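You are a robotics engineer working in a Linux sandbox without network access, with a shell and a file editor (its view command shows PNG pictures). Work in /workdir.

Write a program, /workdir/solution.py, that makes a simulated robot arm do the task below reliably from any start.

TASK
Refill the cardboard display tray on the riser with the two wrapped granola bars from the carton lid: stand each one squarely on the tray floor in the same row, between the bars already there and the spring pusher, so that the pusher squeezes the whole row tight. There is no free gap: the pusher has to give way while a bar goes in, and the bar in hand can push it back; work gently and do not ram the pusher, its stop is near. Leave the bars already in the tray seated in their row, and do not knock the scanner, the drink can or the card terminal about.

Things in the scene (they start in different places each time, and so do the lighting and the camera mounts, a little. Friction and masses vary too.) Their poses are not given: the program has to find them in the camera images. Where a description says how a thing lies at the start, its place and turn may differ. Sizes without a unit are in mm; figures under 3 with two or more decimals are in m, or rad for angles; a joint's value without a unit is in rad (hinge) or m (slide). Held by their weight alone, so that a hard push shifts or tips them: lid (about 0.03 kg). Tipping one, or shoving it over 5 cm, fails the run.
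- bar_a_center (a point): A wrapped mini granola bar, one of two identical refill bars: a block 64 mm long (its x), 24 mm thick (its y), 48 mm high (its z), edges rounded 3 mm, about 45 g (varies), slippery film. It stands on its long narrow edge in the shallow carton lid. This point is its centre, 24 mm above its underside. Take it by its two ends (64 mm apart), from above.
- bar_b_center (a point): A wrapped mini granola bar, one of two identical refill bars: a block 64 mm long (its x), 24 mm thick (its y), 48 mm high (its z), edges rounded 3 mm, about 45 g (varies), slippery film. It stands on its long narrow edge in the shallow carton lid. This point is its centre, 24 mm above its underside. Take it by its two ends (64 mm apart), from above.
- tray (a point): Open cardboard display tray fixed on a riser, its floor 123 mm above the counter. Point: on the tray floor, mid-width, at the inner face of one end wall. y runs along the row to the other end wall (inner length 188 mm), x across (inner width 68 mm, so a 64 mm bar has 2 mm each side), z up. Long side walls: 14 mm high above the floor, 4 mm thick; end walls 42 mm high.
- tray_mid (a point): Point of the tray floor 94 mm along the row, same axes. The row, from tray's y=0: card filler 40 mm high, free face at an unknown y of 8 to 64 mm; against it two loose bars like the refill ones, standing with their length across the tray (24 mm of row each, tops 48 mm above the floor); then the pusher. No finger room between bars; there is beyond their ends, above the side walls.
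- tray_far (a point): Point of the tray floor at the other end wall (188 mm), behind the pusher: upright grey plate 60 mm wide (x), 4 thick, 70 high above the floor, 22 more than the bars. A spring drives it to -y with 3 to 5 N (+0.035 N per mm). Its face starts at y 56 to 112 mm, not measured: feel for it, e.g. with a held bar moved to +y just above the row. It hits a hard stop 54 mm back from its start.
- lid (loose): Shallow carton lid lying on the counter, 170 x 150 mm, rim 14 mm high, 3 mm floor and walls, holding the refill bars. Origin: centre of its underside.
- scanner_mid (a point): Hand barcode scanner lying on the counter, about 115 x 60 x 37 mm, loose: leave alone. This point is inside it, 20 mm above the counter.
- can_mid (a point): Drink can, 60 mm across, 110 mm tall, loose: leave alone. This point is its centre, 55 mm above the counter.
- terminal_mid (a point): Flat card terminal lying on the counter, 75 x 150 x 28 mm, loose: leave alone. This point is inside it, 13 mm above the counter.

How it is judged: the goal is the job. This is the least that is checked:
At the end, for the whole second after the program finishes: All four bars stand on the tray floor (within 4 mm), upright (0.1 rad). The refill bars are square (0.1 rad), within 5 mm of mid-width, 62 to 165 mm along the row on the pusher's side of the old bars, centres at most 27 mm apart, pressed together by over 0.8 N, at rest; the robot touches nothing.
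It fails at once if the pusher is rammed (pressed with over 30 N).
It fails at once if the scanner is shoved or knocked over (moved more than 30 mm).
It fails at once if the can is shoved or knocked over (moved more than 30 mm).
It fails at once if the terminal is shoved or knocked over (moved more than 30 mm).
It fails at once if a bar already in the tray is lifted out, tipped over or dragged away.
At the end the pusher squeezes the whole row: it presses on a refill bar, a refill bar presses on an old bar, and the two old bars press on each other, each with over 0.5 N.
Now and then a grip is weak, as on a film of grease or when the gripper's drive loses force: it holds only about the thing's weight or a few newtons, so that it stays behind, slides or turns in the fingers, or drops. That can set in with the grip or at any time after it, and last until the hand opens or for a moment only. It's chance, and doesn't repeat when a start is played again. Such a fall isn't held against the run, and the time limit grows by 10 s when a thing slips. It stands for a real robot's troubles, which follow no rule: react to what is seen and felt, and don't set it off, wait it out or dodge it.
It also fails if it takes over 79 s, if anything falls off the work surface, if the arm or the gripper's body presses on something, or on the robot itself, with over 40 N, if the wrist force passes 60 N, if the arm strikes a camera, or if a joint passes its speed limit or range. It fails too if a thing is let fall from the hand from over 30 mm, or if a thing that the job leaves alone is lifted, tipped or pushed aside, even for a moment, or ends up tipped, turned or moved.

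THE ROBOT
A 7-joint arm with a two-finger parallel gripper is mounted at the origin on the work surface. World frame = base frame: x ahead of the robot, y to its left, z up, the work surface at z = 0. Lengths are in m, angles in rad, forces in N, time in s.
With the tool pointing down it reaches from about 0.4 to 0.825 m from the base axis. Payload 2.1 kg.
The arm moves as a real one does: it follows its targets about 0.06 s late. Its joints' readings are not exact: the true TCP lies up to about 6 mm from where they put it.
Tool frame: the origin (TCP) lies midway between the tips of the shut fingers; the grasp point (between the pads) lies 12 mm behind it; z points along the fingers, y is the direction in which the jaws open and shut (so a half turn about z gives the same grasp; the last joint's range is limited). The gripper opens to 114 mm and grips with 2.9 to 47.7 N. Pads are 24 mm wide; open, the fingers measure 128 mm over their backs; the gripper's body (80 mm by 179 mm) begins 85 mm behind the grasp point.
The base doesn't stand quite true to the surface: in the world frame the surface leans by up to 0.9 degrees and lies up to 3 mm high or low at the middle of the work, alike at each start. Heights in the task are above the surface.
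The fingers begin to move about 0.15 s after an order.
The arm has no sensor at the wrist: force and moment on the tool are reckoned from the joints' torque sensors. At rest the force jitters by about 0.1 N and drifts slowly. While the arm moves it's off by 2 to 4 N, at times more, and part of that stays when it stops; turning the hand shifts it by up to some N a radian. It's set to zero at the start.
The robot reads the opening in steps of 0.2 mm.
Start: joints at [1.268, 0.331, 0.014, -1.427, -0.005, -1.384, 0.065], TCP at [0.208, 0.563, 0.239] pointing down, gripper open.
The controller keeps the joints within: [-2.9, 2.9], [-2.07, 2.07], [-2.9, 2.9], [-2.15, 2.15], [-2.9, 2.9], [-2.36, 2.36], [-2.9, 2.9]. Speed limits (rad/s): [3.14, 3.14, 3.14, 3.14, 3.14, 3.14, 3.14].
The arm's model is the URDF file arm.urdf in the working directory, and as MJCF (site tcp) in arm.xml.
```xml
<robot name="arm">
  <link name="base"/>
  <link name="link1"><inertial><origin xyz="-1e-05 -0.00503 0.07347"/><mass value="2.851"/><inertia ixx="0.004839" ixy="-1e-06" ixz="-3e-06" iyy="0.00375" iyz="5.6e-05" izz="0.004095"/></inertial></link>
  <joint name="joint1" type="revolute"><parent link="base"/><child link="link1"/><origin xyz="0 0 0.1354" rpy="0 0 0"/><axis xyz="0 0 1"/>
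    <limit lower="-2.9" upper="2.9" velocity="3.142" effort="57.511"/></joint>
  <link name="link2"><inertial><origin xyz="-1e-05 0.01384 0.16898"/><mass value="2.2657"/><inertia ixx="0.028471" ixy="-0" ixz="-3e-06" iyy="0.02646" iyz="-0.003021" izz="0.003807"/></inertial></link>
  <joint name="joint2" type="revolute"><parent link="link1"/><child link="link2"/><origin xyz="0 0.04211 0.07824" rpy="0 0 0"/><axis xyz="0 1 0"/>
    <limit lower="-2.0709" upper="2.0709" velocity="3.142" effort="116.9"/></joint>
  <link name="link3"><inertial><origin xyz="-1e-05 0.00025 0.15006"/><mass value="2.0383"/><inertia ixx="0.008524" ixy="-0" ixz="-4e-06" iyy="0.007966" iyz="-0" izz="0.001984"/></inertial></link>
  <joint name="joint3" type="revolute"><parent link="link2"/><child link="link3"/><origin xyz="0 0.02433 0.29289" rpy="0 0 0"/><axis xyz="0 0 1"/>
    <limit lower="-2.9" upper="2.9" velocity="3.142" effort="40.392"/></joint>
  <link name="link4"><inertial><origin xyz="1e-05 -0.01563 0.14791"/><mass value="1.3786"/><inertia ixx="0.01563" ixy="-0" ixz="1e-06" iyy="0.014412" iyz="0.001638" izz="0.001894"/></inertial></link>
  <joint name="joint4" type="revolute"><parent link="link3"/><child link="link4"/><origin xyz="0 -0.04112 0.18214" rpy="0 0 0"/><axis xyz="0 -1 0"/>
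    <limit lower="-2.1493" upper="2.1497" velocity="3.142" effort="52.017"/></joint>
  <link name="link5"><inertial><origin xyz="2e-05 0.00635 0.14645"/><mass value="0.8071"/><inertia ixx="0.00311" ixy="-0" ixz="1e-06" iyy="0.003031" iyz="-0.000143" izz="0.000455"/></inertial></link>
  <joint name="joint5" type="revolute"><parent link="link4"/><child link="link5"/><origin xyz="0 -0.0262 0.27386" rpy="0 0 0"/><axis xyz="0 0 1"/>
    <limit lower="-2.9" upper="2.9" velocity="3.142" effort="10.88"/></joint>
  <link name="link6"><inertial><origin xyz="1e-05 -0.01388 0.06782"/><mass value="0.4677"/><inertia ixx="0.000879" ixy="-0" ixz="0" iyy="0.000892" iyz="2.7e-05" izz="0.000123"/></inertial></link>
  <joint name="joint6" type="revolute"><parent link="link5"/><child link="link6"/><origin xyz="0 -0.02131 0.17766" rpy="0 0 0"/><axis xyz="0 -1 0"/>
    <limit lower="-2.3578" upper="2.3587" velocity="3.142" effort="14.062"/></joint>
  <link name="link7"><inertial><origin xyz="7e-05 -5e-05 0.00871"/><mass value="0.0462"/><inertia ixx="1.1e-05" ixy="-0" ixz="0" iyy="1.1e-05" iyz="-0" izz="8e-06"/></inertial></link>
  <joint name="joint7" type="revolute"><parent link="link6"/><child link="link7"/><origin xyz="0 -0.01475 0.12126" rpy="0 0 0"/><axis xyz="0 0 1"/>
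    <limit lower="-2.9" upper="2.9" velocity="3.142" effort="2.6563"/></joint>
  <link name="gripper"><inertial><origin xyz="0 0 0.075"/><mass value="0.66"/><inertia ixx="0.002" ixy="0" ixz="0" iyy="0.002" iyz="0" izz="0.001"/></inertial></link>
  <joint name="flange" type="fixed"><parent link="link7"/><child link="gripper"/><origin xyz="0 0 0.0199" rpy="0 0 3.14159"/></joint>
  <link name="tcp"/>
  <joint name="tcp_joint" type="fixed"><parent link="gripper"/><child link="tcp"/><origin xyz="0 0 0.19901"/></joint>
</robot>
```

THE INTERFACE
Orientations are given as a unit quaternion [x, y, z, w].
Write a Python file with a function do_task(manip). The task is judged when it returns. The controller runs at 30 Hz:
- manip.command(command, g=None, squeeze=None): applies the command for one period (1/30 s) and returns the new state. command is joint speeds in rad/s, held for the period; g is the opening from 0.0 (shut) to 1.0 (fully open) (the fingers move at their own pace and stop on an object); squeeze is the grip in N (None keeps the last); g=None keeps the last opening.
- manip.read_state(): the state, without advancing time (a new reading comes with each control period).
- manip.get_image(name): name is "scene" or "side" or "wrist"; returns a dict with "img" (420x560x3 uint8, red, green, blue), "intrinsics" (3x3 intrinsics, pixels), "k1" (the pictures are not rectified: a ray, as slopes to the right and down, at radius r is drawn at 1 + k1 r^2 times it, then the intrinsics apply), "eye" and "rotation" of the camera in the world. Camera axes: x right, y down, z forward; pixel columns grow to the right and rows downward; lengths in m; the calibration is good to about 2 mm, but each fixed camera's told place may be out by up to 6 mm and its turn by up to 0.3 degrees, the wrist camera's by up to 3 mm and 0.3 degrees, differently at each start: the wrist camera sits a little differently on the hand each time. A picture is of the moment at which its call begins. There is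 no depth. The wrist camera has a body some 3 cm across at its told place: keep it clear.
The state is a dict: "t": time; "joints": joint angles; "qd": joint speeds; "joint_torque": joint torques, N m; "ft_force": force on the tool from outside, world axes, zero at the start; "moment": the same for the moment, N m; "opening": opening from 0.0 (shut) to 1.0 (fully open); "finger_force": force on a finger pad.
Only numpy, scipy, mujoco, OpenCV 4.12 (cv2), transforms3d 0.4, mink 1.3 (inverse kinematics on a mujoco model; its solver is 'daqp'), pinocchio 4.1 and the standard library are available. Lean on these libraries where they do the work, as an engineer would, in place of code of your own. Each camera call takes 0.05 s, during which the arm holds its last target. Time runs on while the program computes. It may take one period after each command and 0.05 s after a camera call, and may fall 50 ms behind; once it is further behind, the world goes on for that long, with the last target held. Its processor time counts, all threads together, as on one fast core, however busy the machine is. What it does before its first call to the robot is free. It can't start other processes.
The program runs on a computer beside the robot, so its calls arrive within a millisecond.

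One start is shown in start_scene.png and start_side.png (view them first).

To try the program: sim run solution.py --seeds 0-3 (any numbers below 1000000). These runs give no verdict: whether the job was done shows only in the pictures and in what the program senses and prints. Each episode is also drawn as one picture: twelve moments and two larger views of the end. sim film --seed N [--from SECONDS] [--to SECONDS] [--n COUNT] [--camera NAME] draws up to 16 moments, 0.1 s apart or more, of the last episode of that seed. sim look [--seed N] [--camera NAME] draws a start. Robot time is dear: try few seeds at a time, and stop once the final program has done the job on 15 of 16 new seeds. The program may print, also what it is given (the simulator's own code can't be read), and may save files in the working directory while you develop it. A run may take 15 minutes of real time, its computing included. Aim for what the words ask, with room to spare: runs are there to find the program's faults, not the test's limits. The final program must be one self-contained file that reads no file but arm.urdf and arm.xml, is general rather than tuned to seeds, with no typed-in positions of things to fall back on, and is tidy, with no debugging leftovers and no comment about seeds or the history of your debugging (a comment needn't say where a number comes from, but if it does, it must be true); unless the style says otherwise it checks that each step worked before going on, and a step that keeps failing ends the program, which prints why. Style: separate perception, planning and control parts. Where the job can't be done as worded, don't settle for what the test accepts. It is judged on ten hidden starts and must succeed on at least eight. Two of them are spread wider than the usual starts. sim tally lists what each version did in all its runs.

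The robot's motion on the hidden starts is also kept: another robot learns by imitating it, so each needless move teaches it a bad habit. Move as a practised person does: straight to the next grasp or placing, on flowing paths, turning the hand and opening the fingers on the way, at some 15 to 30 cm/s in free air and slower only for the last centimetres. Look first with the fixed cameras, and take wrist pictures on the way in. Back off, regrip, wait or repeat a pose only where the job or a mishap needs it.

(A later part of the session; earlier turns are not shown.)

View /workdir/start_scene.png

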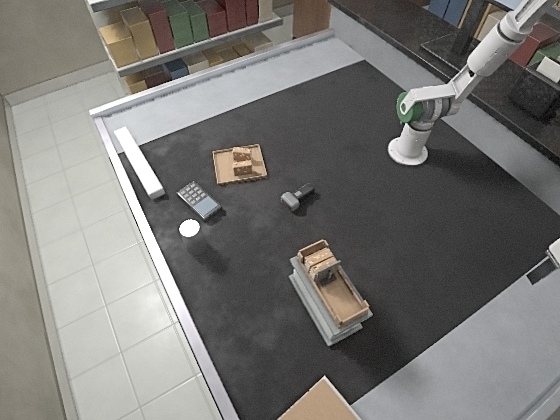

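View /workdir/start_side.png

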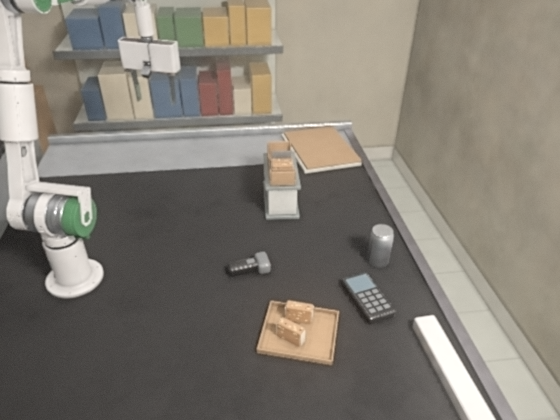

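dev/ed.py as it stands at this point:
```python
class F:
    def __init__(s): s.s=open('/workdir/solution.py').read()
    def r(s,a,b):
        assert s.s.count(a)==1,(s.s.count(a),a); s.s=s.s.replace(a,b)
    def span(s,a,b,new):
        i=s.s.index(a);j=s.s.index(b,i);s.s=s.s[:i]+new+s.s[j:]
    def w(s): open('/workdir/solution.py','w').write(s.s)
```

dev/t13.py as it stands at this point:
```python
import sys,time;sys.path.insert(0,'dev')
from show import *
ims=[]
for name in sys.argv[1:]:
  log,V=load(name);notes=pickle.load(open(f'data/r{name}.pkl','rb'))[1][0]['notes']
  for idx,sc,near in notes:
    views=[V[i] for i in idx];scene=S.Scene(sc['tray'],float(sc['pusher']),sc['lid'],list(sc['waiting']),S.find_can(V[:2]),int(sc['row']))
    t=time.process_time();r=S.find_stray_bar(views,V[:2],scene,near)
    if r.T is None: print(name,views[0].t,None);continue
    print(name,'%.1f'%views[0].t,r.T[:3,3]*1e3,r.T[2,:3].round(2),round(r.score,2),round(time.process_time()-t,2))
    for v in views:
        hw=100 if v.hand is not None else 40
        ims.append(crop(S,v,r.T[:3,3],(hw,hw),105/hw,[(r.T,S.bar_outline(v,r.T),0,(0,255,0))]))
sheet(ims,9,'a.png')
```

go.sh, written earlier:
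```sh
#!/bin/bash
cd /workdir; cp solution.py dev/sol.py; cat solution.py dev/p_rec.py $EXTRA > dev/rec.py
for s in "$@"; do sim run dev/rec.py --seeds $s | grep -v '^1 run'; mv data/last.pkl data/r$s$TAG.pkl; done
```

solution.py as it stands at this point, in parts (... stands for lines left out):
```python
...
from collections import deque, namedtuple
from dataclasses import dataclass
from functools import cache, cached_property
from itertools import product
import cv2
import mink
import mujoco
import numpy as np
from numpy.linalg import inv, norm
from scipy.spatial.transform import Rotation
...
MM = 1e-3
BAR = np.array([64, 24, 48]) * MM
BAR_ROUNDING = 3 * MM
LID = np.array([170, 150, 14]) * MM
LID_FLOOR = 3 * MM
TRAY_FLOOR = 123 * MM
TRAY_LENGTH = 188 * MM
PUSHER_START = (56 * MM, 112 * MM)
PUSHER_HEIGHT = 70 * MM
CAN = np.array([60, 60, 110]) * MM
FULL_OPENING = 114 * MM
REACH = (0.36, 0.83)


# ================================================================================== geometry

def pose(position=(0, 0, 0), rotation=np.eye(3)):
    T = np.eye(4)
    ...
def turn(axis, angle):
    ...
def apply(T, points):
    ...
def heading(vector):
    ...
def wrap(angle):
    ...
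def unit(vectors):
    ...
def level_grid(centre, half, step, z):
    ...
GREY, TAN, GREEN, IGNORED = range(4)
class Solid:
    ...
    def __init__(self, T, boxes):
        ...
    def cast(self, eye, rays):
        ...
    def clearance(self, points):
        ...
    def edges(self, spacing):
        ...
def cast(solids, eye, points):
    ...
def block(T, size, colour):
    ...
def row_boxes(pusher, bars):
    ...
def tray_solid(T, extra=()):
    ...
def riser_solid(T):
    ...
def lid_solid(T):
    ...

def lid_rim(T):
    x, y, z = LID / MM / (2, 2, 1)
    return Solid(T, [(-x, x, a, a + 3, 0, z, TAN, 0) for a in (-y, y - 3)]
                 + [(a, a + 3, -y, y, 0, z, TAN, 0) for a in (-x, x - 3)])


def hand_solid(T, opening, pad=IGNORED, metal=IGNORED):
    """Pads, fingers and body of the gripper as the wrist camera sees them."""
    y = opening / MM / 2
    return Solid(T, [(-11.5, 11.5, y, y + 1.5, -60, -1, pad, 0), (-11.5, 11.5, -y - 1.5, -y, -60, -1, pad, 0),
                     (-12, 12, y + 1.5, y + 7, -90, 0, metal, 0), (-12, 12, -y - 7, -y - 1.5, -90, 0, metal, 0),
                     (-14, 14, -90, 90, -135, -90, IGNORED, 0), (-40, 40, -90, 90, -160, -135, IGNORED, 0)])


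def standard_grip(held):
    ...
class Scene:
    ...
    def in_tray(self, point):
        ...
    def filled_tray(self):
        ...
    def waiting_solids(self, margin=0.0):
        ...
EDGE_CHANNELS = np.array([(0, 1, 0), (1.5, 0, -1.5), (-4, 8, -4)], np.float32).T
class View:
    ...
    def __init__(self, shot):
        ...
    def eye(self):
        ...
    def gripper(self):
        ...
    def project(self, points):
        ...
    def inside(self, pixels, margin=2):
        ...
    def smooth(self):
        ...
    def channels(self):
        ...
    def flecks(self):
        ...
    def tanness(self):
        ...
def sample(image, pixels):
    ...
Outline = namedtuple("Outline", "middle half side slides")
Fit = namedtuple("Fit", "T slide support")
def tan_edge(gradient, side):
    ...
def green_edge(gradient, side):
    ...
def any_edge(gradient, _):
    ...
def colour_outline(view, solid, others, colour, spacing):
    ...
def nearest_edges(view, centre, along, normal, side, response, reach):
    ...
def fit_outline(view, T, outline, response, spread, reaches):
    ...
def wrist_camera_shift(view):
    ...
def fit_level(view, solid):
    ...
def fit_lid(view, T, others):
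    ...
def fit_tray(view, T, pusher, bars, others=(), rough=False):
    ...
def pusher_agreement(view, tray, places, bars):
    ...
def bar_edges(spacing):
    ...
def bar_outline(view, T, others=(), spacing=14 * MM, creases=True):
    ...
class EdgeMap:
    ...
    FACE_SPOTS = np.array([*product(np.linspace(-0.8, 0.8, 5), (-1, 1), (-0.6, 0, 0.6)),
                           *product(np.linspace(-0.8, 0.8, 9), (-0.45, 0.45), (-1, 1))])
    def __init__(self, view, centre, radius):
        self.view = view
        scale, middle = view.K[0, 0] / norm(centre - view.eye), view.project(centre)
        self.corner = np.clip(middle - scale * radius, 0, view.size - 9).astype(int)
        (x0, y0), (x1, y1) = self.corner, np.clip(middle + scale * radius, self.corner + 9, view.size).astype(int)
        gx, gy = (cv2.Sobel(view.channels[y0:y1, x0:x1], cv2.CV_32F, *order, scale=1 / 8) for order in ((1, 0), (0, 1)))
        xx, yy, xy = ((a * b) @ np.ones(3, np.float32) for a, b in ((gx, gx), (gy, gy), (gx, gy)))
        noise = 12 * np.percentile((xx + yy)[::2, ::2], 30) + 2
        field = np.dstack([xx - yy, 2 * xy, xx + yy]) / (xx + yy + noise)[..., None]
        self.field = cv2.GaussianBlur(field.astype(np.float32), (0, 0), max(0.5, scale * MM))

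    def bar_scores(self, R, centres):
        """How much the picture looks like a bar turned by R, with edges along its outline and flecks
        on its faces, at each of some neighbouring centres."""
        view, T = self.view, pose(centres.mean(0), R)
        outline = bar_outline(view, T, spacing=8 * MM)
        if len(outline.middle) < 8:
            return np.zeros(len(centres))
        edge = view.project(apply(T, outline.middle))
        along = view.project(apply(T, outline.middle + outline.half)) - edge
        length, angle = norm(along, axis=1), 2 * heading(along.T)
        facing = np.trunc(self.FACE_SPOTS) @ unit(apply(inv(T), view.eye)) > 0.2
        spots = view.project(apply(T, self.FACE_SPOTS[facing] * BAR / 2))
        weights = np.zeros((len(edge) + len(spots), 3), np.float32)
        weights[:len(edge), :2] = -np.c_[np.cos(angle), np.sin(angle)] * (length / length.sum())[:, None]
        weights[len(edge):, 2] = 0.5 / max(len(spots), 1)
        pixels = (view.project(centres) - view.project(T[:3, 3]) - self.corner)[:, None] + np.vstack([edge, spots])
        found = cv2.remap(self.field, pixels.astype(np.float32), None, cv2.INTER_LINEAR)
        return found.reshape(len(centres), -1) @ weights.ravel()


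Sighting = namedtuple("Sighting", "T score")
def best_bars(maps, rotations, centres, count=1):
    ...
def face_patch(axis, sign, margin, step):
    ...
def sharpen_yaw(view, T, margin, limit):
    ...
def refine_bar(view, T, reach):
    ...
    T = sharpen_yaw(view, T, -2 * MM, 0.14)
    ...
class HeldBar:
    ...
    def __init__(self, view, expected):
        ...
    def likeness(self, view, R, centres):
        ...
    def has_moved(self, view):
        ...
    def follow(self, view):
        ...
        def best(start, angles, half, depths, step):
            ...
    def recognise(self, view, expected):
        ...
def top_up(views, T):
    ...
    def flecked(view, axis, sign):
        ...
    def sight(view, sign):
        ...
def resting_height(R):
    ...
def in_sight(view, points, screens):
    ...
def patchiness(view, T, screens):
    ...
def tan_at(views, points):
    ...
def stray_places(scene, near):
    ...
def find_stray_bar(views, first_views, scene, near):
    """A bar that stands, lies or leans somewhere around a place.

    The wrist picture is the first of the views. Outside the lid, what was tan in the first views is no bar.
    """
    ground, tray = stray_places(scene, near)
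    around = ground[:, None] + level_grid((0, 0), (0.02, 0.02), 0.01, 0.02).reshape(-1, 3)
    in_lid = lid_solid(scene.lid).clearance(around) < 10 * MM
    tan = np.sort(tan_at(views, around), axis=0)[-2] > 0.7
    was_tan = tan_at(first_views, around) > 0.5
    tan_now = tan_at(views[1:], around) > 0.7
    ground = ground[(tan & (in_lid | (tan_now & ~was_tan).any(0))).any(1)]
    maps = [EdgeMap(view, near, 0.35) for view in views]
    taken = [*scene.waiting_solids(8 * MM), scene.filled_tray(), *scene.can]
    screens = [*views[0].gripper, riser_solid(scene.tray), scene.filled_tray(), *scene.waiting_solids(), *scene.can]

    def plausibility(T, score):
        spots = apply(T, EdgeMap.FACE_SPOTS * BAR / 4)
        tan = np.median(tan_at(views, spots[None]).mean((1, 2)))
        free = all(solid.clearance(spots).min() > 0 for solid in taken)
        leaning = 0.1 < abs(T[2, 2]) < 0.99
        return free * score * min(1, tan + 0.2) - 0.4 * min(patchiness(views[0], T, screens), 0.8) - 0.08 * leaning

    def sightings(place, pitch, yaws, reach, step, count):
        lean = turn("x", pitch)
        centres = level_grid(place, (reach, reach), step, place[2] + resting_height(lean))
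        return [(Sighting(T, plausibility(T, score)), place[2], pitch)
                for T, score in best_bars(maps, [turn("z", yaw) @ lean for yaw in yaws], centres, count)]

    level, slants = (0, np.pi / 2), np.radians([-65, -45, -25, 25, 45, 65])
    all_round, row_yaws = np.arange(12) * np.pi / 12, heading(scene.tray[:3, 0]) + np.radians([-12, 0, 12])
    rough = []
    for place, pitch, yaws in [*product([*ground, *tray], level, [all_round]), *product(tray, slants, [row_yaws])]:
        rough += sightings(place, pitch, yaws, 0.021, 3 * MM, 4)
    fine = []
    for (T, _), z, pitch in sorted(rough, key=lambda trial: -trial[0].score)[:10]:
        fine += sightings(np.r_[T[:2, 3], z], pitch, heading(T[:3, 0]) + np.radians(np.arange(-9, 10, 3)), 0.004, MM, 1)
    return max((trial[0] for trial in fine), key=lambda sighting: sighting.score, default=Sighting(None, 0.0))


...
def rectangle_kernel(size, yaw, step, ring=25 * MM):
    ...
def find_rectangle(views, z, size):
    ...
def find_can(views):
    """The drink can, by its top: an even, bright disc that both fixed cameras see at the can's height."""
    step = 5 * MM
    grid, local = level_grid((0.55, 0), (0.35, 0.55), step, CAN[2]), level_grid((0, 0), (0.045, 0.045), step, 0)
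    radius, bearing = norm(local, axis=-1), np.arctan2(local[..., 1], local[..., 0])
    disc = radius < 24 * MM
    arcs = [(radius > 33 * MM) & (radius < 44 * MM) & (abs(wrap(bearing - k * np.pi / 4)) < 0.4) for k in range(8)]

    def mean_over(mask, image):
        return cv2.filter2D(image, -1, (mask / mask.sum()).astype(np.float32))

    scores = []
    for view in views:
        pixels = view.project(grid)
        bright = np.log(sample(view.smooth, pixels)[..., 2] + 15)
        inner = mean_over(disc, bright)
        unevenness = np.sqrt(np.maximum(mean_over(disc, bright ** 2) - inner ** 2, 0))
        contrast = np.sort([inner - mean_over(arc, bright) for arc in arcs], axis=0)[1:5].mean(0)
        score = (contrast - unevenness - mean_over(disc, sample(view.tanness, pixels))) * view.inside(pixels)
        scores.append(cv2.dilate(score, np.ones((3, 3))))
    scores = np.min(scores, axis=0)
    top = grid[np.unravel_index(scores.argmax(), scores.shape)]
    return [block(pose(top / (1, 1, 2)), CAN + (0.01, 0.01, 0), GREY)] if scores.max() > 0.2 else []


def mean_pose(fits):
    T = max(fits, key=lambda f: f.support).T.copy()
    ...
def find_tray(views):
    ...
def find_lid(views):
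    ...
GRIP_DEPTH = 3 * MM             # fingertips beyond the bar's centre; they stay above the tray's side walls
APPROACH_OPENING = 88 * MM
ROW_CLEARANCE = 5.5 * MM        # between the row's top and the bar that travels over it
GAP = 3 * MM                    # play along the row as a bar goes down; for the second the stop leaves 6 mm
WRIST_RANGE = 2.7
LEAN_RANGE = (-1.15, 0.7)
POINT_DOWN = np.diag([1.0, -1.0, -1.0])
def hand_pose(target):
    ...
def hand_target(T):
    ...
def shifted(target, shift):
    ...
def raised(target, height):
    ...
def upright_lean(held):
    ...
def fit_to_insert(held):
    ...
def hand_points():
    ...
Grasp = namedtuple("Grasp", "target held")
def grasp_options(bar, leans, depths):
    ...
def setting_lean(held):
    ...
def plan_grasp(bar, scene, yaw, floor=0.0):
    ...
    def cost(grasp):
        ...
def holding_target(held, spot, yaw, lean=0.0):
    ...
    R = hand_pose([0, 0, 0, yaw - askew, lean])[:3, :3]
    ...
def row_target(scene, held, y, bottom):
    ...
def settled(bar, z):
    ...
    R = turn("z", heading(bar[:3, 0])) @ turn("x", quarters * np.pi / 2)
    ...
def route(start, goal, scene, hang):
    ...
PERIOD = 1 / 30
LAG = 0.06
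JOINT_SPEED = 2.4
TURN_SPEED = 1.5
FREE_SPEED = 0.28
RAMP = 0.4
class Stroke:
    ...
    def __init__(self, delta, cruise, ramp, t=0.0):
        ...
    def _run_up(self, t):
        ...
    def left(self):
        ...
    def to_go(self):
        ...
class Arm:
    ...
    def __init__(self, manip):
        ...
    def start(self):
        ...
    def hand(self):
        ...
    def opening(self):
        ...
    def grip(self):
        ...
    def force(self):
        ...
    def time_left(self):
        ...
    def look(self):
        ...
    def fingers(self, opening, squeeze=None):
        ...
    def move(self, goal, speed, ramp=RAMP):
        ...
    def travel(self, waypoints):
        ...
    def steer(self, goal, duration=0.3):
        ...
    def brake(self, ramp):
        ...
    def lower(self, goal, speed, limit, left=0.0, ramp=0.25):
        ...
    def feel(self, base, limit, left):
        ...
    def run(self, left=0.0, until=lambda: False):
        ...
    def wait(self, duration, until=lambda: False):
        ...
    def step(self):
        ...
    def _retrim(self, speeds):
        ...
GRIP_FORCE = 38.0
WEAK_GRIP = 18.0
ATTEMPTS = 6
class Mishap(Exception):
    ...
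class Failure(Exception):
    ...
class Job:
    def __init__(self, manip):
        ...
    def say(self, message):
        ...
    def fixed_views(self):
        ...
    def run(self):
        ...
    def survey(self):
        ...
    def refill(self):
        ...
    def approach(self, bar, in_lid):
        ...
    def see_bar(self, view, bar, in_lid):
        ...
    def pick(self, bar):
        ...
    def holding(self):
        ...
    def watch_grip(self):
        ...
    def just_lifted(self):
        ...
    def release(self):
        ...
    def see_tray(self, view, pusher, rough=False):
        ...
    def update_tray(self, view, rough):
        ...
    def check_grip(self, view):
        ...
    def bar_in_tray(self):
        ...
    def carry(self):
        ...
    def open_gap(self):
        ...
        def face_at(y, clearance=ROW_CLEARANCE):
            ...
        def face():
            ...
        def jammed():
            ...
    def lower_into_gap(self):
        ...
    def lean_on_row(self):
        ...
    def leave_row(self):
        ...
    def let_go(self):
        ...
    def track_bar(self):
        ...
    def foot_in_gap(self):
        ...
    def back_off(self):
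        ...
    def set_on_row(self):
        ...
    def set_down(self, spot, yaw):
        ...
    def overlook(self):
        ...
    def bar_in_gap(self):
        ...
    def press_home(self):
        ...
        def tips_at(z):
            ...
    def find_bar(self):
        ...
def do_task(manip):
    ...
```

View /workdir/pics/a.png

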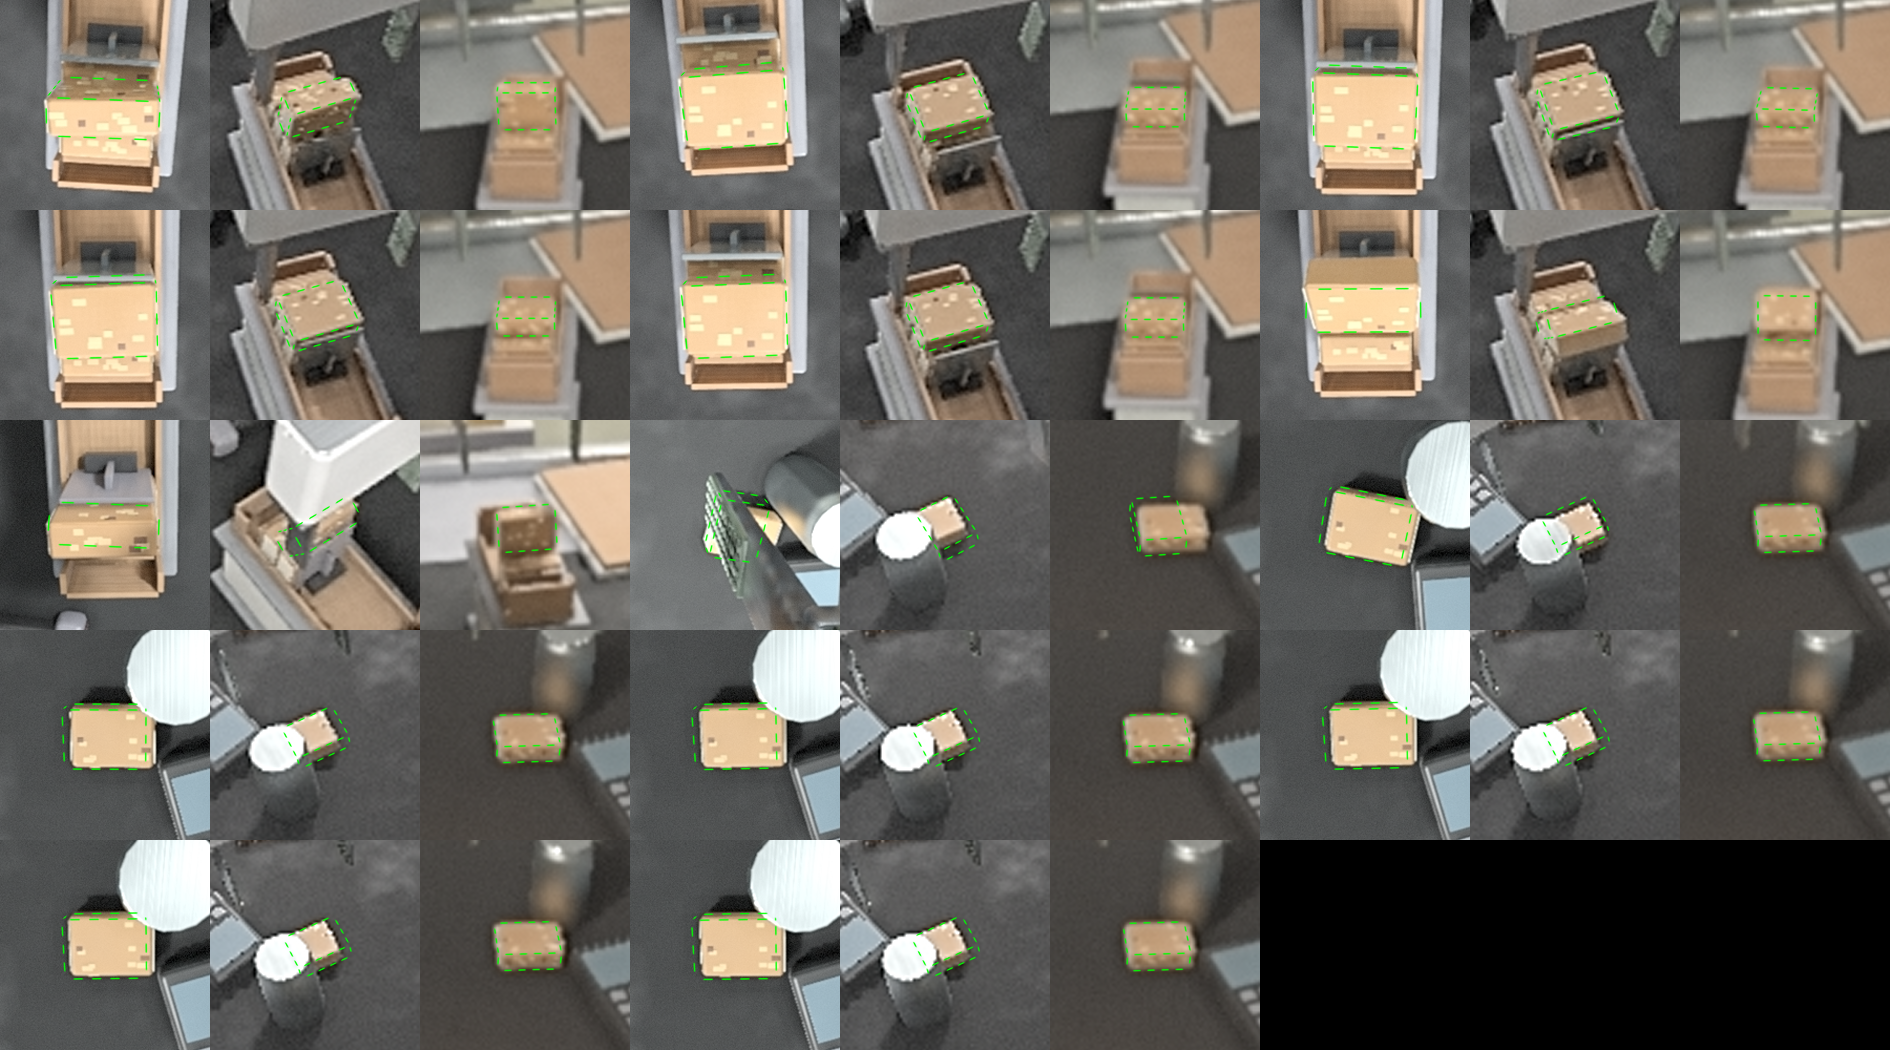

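```bash
cd /workdir && cat > dev/e2.py <<'EOF'
import sys;sys.path.insert(0,'dev')
from ed import F
f=F()
f.r("CAN = np.array([60, 60, 110]) * MM","CAN_HEIGHT = 110 * MM")
f.s=f.s.replace("CAN[2]","CAN_HEIGHT")
f.r("return [block(pose(top / (1, 1, 2)), CAN + (0.01, 0.01, 0), GREY)] if","return [can_solid(pose(top * (1, 1, 0)))] if")
f.r('''def hand_solid(''','''def can_solid(T):
    return Solid(T, [(-x, x, -y, y, 0, CAN_HEIGHT / MM, GREY, 0) for x, y in ((33, 14), (25, 25), (14, 33))])


def hand_solid(''')
f.r("taken = [*scene.waiting_solids(8 * MM), scene.filled_tray(), *scene.can]","taken = [*scene.waiting_solids(8 * MM), scene.filled_tray()]")
f.r("    screens = [*views[0].gripper, riser_solid","    screens = [*views[0].gripper, riser_solid")
f.r('''        self.view = view
        scale''','''        self.view, self.screens = view, ()
        scale''')
f.r("outline = bar_outline(view, T, spacing=8 * MM)","outline = bar_outline(view, T, self.screens, spacing=8 * MM)")
f.r('''    fine = []
''','''    for edges in maps:
        edges.screens = screens
    fine = []
''')
f.r('''sorted(rough, key=lambda trial: -trial[0].score)[:10]:''','''sorted(rough, key=lambda trial: -trial[0].score)[:12]:''')
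f.w()
EOF
python dev/e2.py && dev/go.sh && python dev/t13.py 12 3i 8i
```

```text
12 19.9 [568.0304 233.9308 188.9331] [0. 0. 1.] 0.76 0.79
12 31.9 [565.7484 215.9308 177.0369] [0. 1. 0.] 0.93 0.76
12 38.9 [566.7484 231.9308 177.0369] [0. 1. 0.] 0.92 0.81
12 45.4 [568.7484 233.9308 177.0369] [0. 1. 0.] 0.91 0.79
12 52.2 [565.7484 220.9308 177.0369] [0. 1. 0.] 0.91 0.77
12 61.2 [569.7496 230.8568 191.6745] [ 0.   -0.42  0.91] 0.82 0.86
3i 30.9 [568.2159 248.3389 190.9339] [ 0.   -0.42  0.91] 0.73 0.64
3i 34.1 None
8i 8.7 [704.6028 -59.5957   8.7293] [0. 1. 0.] 0.83 0.83
8i 10.7 [710.6028 -60.5957   8.7293] [0. 1. 0.] 1.12 0.98
8i 14.9 [712.6028 -62.5957   8.7293] [0. 1. 0.] 1.1 0.86
8i 19.0 [712.6028 -62.5957   8.7293] [0. 1. 0.] 1.09 0.87
8i 23.1 [712.6028 -62.5957   8.7293] [0. 1. 0.] 1.08 0.86
8i 27.2 [712.6028 -62.5957   8.7293] [0. 1. 0.] 1.08 0.87
8i 31.3 [712.6028 -62.5957   8.7293] [0. 1. 0.] 1.09 0.87
```

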